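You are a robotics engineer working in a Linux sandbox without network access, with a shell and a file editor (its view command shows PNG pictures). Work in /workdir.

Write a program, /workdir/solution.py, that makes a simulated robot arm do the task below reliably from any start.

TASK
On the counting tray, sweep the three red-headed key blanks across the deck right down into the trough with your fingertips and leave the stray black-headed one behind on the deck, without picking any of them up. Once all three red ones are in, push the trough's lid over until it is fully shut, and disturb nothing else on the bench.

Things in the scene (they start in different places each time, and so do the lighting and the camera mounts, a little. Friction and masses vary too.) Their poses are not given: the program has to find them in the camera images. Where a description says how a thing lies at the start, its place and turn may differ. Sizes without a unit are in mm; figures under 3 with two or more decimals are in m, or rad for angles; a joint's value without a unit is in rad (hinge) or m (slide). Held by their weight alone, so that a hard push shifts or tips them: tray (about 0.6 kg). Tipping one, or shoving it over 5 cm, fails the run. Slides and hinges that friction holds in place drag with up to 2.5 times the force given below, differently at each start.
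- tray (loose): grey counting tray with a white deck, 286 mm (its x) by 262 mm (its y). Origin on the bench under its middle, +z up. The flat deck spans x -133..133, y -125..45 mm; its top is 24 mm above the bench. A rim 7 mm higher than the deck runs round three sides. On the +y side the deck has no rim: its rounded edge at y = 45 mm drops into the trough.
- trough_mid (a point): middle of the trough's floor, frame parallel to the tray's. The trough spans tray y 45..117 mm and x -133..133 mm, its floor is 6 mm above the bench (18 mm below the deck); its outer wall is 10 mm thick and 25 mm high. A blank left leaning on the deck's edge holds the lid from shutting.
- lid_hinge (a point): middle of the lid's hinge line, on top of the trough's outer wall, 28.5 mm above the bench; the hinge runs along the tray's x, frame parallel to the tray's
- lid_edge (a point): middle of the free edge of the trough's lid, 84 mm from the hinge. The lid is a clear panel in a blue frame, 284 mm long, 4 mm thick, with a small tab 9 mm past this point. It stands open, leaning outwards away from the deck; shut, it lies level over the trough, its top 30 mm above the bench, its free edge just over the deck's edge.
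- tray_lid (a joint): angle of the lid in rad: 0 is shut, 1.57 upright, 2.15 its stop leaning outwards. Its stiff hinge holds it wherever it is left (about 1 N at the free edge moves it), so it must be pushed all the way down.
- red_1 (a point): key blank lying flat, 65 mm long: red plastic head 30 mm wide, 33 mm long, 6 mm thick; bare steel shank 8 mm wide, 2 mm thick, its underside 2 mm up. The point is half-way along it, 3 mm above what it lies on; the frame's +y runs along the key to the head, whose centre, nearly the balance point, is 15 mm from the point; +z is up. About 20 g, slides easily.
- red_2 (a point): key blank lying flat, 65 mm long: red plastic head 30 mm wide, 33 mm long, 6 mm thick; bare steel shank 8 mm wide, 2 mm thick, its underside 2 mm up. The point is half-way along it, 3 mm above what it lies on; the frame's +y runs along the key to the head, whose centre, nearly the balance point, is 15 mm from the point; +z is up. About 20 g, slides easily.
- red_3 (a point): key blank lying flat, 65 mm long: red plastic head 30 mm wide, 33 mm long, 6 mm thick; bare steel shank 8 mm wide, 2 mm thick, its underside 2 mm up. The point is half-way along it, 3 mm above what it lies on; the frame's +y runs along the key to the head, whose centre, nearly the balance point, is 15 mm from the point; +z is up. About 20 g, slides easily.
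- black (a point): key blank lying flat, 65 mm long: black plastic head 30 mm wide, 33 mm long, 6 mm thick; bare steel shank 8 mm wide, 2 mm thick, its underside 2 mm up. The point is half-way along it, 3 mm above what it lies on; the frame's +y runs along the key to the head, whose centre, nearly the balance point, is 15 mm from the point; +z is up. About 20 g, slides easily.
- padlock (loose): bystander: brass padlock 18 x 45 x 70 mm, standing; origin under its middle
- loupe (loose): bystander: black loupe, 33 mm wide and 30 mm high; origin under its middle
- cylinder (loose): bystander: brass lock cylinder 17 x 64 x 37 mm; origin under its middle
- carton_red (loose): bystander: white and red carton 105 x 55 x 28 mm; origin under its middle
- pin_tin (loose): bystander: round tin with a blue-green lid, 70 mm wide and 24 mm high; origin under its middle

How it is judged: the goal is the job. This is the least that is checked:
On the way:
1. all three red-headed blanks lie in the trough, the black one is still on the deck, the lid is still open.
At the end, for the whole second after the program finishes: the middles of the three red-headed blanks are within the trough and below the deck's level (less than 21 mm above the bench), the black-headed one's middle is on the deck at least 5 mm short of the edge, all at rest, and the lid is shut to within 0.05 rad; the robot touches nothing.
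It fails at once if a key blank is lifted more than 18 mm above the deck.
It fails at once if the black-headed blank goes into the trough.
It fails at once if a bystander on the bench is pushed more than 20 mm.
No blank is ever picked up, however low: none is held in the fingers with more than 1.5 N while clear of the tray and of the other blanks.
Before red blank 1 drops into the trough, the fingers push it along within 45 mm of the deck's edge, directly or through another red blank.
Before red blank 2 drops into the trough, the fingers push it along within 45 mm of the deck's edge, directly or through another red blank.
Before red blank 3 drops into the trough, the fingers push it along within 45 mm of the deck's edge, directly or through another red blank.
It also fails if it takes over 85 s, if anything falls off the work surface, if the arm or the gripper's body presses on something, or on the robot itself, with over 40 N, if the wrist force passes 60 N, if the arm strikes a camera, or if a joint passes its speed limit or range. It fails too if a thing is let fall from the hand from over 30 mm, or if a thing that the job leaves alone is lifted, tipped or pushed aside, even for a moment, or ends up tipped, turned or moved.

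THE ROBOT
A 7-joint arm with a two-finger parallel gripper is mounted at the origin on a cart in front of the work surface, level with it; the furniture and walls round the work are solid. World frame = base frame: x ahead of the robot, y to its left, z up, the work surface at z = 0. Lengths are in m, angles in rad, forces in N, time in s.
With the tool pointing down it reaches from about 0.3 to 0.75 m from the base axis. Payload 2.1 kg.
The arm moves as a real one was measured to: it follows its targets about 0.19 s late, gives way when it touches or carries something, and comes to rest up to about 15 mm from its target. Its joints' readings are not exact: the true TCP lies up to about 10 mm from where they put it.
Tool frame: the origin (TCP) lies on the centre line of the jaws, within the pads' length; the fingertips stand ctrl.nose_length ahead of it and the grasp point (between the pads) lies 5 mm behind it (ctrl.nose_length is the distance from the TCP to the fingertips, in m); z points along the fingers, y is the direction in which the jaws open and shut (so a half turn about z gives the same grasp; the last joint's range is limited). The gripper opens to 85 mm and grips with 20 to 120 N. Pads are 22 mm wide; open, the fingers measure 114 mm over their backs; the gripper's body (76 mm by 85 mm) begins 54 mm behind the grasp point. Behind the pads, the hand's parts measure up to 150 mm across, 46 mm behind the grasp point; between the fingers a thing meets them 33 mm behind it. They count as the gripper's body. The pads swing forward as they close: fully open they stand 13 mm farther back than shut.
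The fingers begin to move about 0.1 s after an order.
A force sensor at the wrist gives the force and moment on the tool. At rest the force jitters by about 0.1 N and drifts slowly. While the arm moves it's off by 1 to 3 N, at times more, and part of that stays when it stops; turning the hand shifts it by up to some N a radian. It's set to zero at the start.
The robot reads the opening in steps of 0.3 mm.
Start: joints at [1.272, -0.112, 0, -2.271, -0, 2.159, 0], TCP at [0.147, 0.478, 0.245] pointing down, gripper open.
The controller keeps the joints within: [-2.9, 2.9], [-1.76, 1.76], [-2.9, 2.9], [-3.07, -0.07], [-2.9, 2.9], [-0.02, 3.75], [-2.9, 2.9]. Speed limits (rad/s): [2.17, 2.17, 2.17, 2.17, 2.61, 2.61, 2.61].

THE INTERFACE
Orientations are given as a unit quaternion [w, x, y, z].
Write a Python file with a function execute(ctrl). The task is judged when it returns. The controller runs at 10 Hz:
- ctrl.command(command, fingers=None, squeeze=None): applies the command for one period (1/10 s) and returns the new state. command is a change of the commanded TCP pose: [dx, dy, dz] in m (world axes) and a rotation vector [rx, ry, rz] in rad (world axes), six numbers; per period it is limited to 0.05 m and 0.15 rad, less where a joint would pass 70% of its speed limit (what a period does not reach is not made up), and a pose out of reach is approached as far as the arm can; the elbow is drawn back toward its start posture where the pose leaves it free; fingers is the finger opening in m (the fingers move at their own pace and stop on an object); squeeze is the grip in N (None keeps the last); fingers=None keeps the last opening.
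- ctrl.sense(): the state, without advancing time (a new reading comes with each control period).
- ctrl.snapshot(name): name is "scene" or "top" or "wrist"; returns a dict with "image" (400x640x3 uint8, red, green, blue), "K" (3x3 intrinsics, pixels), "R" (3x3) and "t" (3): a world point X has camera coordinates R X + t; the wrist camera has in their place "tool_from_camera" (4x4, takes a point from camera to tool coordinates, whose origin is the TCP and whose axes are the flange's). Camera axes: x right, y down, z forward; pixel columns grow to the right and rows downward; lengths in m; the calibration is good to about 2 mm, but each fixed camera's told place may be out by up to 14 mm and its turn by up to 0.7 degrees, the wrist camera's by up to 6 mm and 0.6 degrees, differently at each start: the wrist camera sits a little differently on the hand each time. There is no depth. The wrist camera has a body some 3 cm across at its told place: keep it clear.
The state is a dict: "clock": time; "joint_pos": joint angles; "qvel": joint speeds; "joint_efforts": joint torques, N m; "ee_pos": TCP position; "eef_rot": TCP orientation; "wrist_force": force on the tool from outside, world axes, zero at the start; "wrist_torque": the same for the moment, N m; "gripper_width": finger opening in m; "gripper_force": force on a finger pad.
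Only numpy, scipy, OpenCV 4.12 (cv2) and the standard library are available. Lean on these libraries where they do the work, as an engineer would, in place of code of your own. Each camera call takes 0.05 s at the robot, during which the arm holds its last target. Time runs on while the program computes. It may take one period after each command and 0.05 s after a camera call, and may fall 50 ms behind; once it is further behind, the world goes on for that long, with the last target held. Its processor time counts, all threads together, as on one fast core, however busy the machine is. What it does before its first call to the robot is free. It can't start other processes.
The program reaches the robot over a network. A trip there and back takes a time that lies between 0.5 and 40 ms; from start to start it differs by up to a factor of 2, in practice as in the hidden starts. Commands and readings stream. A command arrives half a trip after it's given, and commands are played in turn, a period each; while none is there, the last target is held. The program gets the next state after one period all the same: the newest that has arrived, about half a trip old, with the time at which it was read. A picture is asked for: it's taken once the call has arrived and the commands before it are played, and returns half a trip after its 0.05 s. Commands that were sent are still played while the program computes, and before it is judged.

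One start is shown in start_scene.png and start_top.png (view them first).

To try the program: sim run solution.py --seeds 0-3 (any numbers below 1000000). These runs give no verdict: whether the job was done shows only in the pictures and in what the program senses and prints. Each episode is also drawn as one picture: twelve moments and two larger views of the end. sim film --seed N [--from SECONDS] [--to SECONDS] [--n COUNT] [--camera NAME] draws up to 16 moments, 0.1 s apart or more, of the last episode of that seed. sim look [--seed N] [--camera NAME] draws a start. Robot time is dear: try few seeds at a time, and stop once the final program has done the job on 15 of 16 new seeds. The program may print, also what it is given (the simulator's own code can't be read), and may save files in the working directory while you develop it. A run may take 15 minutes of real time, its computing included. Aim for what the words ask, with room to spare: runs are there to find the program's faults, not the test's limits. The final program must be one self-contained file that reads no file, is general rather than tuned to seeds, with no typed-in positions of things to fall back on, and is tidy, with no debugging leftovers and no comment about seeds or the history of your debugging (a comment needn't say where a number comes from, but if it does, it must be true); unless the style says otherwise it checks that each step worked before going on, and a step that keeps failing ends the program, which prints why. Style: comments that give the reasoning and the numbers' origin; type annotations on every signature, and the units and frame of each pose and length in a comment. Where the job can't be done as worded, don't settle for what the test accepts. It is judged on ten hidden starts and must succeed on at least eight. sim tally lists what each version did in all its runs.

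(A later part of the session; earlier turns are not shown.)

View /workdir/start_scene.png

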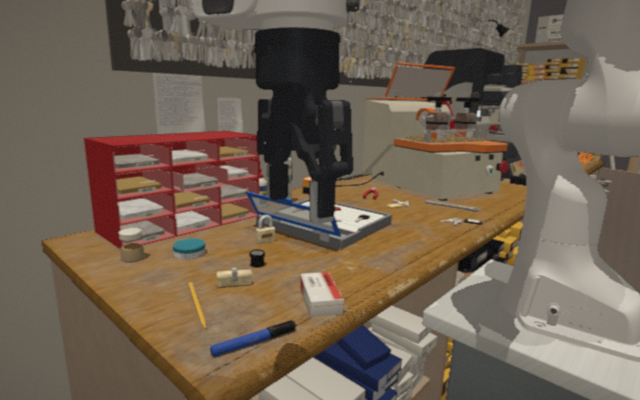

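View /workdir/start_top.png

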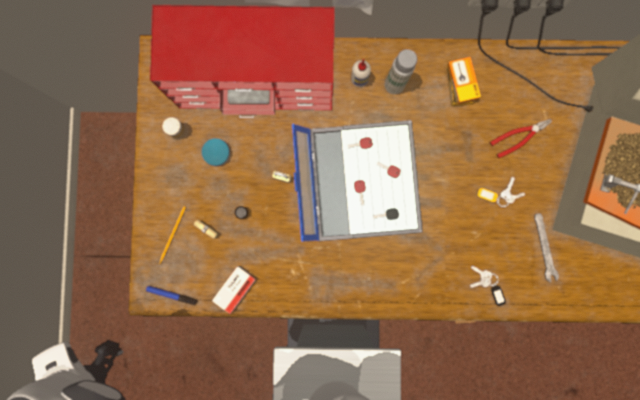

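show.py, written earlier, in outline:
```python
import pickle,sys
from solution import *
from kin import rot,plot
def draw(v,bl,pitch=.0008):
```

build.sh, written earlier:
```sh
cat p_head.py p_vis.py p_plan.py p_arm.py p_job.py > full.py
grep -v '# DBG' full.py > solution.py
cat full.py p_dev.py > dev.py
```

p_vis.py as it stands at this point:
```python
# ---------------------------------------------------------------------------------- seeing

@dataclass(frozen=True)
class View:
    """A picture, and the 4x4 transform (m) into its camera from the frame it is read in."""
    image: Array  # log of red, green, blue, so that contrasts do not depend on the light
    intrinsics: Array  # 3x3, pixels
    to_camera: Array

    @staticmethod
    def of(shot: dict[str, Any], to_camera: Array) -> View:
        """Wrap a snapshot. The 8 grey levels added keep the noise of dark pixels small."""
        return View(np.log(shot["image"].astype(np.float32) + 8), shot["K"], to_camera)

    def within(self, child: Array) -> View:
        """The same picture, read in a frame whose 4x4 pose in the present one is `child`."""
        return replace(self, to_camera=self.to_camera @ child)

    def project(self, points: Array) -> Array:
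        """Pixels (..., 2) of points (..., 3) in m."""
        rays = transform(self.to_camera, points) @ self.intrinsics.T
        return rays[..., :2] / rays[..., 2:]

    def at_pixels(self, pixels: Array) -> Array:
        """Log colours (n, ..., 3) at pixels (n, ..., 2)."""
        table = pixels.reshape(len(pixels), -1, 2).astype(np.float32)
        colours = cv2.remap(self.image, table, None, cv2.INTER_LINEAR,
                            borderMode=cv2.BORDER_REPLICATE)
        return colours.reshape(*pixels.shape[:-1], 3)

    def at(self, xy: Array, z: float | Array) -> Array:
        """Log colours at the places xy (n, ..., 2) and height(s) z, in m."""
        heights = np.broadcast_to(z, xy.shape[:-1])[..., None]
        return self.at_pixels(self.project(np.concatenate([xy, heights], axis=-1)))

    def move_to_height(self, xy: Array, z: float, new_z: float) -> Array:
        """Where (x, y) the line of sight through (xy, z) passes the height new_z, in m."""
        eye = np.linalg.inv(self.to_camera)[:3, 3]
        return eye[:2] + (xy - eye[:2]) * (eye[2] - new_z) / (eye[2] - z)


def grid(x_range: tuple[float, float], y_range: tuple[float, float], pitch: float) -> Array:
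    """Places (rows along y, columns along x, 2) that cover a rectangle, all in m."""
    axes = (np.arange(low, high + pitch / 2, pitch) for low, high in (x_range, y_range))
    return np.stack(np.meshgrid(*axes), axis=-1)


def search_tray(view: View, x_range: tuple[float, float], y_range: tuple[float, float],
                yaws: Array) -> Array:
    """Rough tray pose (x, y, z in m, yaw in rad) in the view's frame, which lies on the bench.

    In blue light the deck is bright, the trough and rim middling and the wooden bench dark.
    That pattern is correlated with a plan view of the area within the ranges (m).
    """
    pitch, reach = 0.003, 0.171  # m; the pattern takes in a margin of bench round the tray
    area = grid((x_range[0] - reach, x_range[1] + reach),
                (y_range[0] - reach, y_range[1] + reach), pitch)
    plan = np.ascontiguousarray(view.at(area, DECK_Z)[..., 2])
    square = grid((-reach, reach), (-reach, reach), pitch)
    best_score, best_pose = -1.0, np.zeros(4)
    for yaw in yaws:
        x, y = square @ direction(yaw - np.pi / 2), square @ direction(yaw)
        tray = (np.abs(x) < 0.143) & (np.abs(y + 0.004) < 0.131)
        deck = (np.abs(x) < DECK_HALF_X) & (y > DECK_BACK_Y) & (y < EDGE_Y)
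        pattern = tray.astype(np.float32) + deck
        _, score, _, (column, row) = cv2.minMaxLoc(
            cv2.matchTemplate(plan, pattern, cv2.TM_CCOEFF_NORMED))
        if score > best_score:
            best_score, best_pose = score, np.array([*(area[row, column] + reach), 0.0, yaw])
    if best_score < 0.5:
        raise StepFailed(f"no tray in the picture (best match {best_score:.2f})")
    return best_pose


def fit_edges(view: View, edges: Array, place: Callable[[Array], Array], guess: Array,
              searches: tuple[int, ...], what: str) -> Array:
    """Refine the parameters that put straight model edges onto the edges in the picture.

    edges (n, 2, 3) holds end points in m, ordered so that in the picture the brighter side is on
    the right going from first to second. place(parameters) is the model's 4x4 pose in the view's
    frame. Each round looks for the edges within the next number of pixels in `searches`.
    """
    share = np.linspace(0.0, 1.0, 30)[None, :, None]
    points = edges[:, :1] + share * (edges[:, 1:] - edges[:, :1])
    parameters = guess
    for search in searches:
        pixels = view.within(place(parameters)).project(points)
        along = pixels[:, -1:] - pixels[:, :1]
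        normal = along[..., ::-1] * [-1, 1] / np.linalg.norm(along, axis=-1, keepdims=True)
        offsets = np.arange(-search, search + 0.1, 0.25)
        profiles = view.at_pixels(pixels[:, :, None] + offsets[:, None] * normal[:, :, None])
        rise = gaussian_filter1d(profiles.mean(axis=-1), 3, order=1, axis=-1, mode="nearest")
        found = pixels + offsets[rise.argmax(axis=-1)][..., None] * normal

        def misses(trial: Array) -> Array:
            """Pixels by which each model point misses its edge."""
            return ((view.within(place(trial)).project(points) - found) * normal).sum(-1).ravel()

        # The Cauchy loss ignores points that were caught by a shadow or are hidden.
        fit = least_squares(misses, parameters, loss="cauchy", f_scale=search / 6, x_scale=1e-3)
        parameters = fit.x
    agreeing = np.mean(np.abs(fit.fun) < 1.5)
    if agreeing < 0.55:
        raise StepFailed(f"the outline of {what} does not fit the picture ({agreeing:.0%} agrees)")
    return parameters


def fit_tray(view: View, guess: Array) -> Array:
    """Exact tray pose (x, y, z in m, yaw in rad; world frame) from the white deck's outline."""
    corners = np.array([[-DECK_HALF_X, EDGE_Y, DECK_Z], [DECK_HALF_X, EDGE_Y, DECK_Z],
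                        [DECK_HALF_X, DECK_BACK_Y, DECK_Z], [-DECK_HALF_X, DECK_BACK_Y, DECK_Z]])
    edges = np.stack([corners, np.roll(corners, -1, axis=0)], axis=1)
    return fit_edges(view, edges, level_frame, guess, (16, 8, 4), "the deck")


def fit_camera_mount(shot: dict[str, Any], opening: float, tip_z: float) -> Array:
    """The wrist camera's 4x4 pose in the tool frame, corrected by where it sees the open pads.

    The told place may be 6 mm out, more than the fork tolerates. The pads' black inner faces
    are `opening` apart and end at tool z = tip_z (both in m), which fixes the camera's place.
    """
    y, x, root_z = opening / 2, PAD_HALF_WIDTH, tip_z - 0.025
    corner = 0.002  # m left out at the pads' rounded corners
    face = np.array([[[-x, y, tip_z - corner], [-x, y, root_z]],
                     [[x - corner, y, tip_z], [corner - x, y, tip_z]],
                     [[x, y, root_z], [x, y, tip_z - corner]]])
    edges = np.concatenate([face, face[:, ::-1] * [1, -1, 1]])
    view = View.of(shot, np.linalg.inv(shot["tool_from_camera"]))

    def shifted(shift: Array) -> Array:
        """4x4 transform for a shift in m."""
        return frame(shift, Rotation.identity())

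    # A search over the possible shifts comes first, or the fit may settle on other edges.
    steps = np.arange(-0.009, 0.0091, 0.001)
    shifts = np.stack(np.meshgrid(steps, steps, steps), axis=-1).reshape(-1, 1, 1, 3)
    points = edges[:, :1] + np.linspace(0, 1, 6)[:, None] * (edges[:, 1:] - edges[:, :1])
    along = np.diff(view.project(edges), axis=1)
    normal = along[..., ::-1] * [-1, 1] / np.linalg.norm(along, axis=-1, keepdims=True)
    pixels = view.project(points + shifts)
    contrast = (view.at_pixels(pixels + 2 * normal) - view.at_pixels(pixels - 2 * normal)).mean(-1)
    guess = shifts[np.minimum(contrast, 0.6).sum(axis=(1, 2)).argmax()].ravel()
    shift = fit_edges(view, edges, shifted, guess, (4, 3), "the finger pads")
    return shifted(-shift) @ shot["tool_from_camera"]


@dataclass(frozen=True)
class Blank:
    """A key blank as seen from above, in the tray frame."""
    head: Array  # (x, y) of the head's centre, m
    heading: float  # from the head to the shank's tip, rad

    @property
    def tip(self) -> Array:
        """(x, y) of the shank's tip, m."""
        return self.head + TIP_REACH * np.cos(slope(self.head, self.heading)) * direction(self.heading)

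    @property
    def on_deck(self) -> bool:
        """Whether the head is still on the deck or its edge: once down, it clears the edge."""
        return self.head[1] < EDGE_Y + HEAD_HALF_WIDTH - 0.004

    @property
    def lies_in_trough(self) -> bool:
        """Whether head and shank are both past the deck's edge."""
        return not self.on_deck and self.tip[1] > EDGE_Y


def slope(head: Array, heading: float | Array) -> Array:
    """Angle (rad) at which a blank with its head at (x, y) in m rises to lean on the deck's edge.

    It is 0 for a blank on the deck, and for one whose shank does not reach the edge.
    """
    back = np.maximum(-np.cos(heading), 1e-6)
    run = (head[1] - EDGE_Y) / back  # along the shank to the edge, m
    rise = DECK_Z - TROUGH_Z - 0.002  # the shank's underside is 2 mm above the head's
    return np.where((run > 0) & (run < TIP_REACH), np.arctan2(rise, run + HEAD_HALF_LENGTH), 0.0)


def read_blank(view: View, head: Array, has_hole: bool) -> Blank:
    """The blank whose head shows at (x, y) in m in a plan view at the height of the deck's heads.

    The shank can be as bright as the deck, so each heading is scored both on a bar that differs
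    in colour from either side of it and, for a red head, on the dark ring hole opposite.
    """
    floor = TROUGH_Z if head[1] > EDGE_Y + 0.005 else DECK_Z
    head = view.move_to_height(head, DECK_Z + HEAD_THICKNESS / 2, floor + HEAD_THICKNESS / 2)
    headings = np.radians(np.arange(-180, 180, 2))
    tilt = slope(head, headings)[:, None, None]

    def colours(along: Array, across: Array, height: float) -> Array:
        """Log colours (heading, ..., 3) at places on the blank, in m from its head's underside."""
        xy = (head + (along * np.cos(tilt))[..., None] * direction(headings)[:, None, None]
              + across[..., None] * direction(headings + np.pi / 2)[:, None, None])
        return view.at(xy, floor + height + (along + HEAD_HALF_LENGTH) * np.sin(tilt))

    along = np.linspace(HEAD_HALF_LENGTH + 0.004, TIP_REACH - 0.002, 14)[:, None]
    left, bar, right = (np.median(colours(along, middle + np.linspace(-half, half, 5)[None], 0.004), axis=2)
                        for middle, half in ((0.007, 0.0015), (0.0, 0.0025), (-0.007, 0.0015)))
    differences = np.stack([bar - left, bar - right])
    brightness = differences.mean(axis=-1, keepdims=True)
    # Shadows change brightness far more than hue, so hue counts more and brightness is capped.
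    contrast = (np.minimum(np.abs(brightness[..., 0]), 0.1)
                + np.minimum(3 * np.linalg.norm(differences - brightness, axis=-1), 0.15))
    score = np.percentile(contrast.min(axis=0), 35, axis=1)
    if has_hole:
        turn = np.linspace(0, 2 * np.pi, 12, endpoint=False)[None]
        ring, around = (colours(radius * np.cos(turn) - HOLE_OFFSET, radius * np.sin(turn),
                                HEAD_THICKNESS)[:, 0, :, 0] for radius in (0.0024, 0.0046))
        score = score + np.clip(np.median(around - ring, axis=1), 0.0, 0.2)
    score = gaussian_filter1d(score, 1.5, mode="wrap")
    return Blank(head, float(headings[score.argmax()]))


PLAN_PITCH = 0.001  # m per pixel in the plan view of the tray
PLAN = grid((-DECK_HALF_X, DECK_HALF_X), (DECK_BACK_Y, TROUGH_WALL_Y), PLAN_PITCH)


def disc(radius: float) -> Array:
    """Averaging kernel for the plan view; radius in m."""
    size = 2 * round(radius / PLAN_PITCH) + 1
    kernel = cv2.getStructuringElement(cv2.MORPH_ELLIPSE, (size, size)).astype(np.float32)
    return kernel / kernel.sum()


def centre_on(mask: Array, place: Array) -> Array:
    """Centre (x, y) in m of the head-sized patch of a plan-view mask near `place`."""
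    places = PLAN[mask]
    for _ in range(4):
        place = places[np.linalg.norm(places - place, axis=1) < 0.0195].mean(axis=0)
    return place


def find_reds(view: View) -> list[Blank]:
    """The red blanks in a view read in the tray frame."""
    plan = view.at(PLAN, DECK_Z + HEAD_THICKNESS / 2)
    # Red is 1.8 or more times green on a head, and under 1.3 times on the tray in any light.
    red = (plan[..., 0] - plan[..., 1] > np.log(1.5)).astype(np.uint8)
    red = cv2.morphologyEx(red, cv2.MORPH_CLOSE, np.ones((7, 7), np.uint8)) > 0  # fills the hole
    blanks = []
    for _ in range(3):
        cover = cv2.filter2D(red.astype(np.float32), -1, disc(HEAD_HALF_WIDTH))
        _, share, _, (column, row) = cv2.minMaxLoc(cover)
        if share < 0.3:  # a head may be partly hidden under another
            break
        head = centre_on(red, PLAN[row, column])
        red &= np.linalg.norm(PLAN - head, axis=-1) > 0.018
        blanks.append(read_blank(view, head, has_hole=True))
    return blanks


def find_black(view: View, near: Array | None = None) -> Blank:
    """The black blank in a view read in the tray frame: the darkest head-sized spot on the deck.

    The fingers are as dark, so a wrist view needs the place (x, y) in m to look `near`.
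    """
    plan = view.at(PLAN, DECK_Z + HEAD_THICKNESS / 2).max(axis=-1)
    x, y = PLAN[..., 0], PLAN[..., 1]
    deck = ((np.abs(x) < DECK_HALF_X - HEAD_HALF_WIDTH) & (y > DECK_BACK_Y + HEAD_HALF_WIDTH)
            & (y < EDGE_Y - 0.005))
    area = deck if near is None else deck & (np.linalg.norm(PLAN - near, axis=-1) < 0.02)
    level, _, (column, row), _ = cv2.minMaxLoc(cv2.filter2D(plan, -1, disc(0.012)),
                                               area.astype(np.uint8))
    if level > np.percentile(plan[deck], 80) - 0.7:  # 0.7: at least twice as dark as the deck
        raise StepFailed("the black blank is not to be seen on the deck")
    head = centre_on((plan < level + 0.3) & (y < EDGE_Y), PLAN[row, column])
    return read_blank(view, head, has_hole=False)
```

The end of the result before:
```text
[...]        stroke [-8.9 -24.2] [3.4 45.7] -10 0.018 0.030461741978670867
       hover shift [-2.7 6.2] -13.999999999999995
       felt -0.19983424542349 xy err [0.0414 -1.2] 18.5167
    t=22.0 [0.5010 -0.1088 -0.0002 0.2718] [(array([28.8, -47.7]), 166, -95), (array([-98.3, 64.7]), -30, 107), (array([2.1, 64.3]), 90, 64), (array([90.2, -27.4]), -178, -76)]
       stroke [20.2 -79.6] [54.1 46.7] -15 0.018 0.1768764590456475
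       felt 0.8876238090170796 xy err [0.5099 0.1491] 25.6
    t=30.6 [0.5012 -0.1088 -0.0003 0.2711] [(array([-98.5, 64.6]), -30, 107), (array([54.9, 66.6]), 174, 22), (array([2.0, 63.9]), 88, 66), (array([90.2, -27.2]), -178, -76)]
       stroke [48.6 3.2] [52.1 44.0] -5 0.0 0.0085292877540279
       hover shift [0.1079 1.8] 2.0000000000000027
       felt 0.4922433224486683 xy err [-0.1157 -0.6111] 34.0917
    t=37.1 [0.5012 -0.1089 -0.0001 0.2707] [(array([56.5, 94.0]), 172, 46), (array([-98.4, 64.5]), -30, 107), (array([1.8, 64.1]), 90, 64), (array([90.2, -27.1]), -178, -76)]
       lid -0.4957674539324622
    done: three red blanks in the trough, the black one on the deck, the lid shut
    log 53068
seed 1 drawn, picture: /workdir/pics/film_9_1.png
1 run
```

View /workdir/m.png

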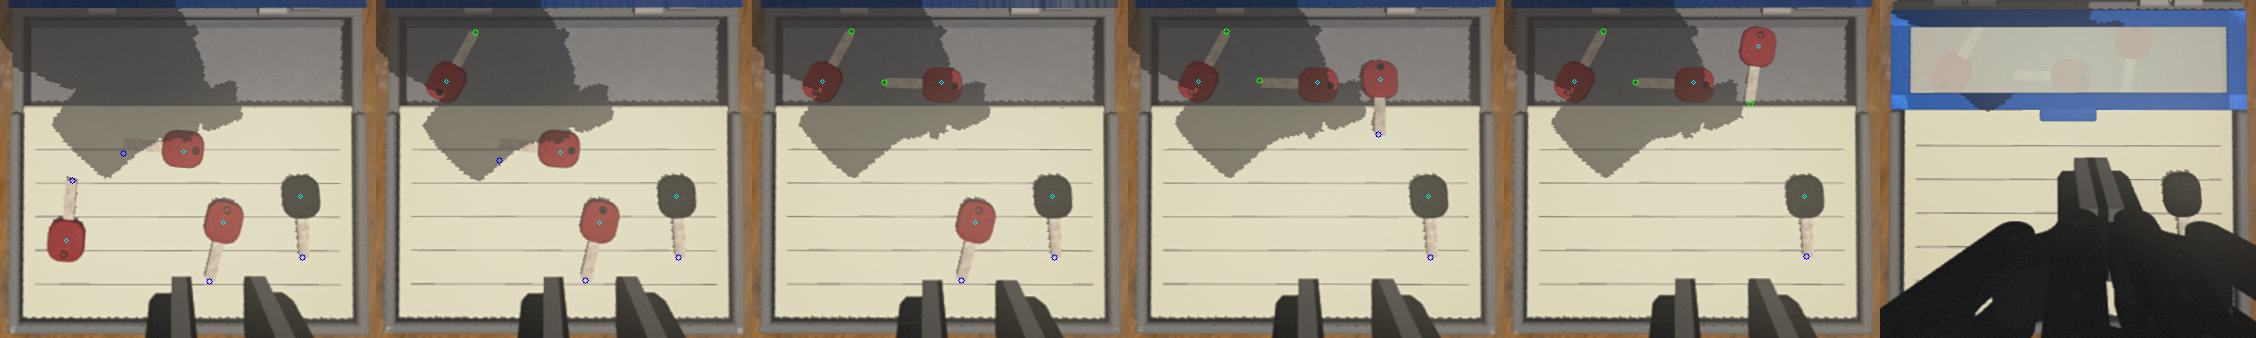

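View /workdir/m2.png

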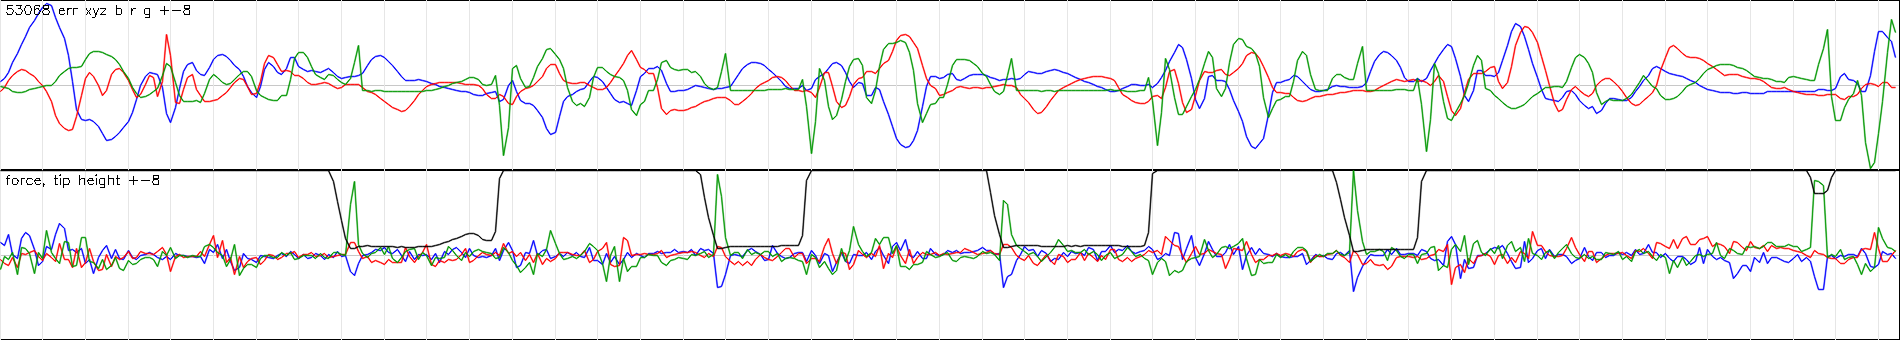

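```bash
cd /workdir; cat > hv.py <<'E'
from show import *
shots,log,looks=pickle.load(open(f'd/r_{sys.argv[1]}.pkl','rb'))
ims=[]
for i,tray,M,bl in looks[:-1]:
    v=view(shots[i+1],M,tray); pl=v.at(PLAN,.027); r=pl[...,0]-pl[...,1]
    a=draw(v,find_reds(v),.0007); b=cv2.resize(cv2.applyColorMap(np.clip(r[::-1]*255,0,255).astype(np.uint8),cv2.COLORMAP_JET),a.shape[1::-1])
    ims.append(np.vstack([a,b]))
cv2.imwrite('m.png',np.hstack(ims))
E
python3 hv.py 53068; sim film --seed 1 --from 33.5 --to 37 --n 8 --camera wrist
```

View /workdir/m.png

View /workdir/pics/film_9_1.png

```text
picture: /workdir/pics/part_0_1.png
```

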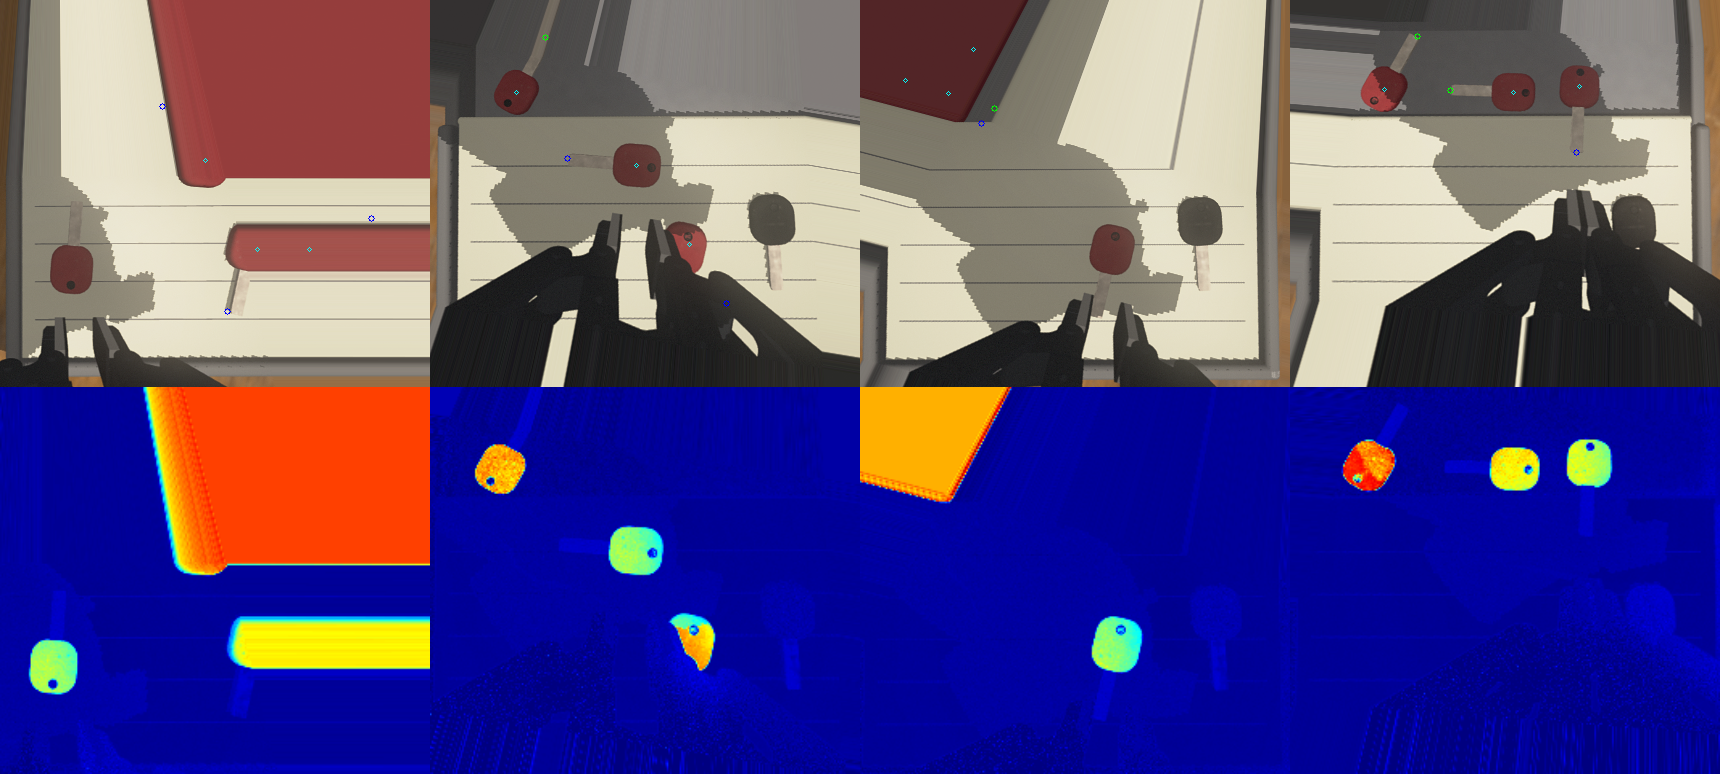

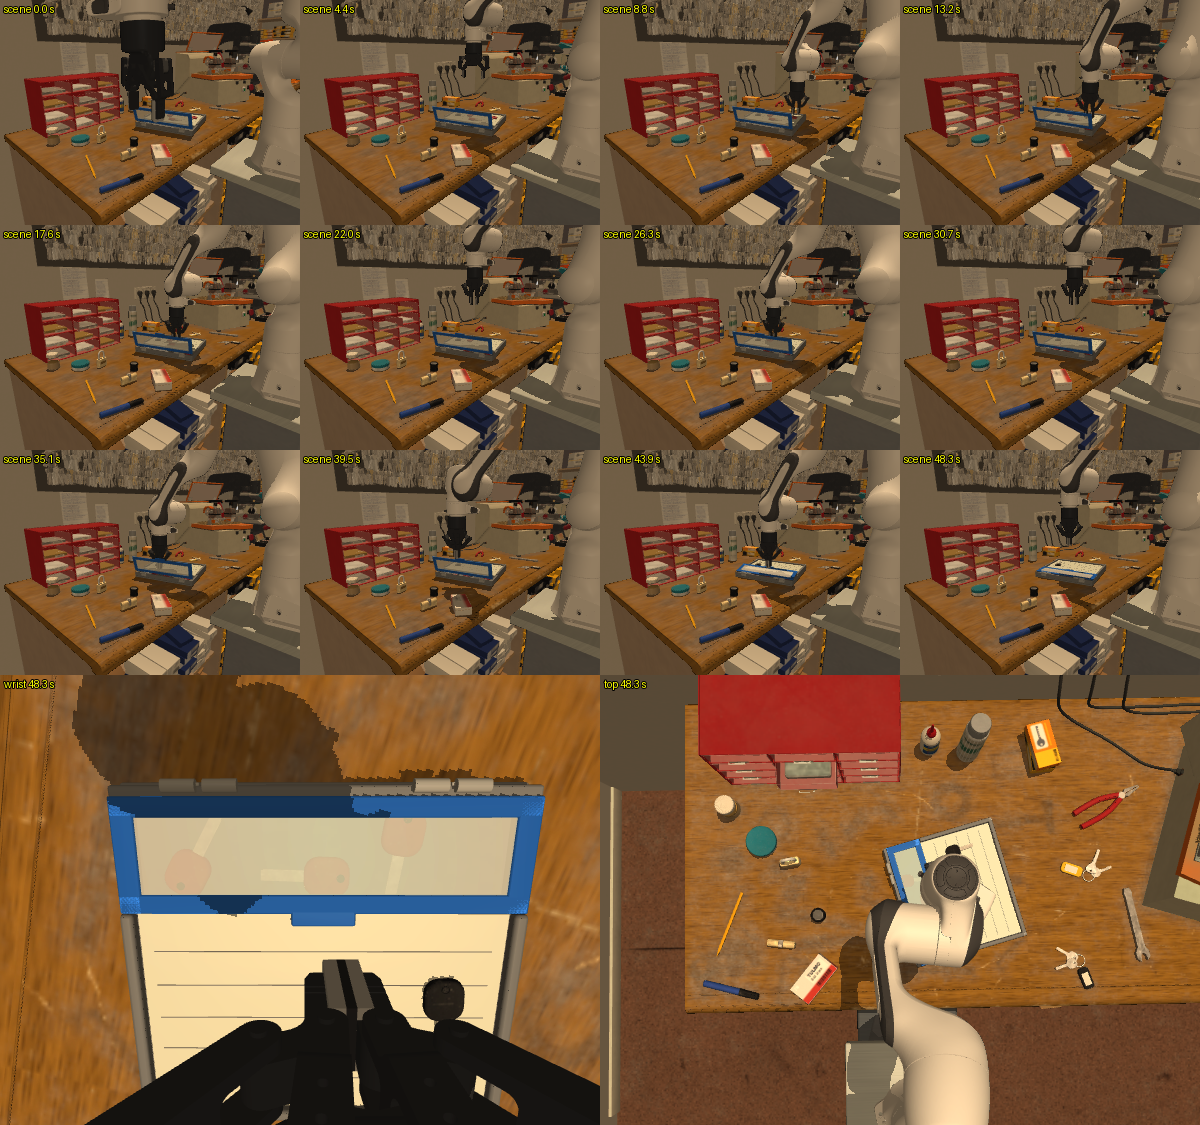

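View /workdir/pics/part_0_1.png

```bash
cd /workdir; sed -i 's/borderMode=cv2.BORDER_REPLICATE)/borderValue=(4.5, 4.5, 4.5))  # mid grey outside the picture/' p_vis.py; sh build.sh; cat > red.py <<'E'
from show import *
import glob
np.set_printoptions(precision=2,suppress=True,linewidth=160)
V=[]
for f in ['d/p1.pkl']+sorted(glob.glob('d/o_*')):
    shots,log,c,a=pickle.load(open(f,'rb')); w=shots[2 if 'p1' in f else 4]
    M=fit_camera_mount(w,w['s']['gripper_width'],0.001); v=view(w,M,np.zeros(4))
    p=fit_tray(v,search_tray(v,(c[0]-.045,c[0]+.045),(c[1]-.045,c[1]+.045),np.array([a])))
    V+=[view(w,M,p),view(shots[4 if 'p1' in f else 5],M,p)]
shots,log,looks=pickle.load(open('d/r_53068.pkl','rb'))
for i,tray,M,bl in looks[:-1]: V+=[view(shots[i],M,tray),view(shots[i+1],M,tray)]
for v in V:
    pl=cv2.blur(v.at(PLAN,.027),(3,3)); o=[]
    core=cv2.morphologyEx((pl[...,0]-pl[...,1]>.3).astype(np.uint8),cv2.MORPH_OPEN,np.ones((5,5)))
    core=cv2.morphologyEx(core,cv2.MORPH_CLOSE,np.ones((9,9)))
    inn=cv2.erode(core,np.ones((3,3)))>0; out=(cv2.dilate(core,np.ones((13,13)))==0)&(PLAN[...,1]>-.09)&(abs(PLAN[...,0])<.128)
    for k in (0,.5,1):
        f=pl[...,0]-pl[...,1]-k*(pl[...,1]-pl[...,2]); m=np.median(f); o+=[np.array([m,np.percentile(f[out],99.7)-m,np.percentile(f[inn],7)-m])]
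    print(*o)
E
python3 red.py
```

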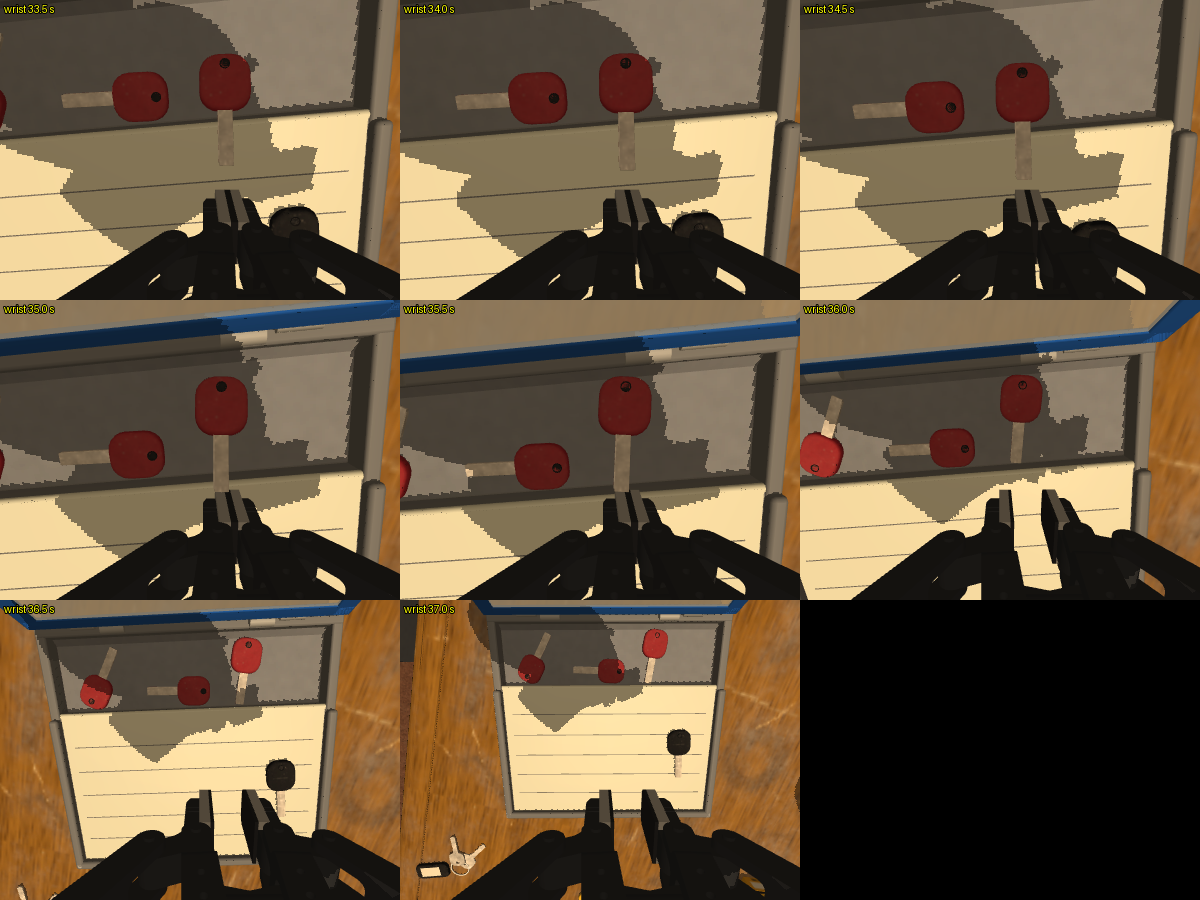

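```text
[0.03 0.05 0.47] [-0.03  0.06  0.49] [-0.1   0.12  0.51]
[0.03 0.05 0.45] [-0.01  0.04  0.45] [-0.06  0.08  0.46]
[0.01 0.04 0.53] [-0.04  0.05  0.56] [-0.09  0.1   0.59]
[0.01 0.04 0.54] [-0.04  0.05  0.57] [-0.09  0.1   0.6 ]
[0.05 0.03 0.66] [0.   0.04 0.7 ] [-0.05  0.06  0.73]
[0.06 0.03 0.63] [0.   0.03 0.67] [-0.04  0.06  0.7 ]
[0.04 0.02 0.68] [-0.    0.05  0.72] [-0.04  0.09  0.77]
[0.04 0.02 0.67] [0.   0.05 0.72] [-0.04  0.09  0.76]
[-0.04  0.09  0.79] [-0.02  0.06  0.78] [0.   0.04 0.77]
[-0.04  0.09  0.79] [-0.02  0.07  0.79] [-0.    0.05  0.78]
[-0.02  0.08  0.68] [-0.06  0.09  0.72] [-0.1   0.11  0.75]
[-0.01  0.08  0.7 ] [-0.06  0.08  0.74] [-0.09  0.1   0.77]
[0.03 0.04 0.68] [-0.02  0.07  0.72] [-0.08  0.11  0.76]
[0.03 0.04 0.68] [-0.02  0.06  0.72] [-0.08  0.11  0.77]
[0.03 0.05 0.41] [-0.03  0.06  0.42] [-0.09  0.12  0.43]
[0.   0.07 0.46] [0.   0.02 0.42] [0.   0.   0.39]
[0.03 0.05 0.33] [-0.03  0.07  0.34] [-0.09  0.12  0.36]
[0.02 0.05 0.39] [0.   0.04 0.38] [-0.01  0.07  0.35]
[0.03 0.05 0.36] [-0.03  0.07  0.39] [-0.1   0.13  0.42]
[0.02 0.05 0.37] [-0.01  0.03  0.36] [-0.06  0.06  0.36]
[0.03 0.05 0.37] [-0.03  0.07  0.4 ] [-0.1   0.13  0.43]
[0.02 0.05 0.49] [0.   0.04 0.5 ] [-0.    0.06  0.49]
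```

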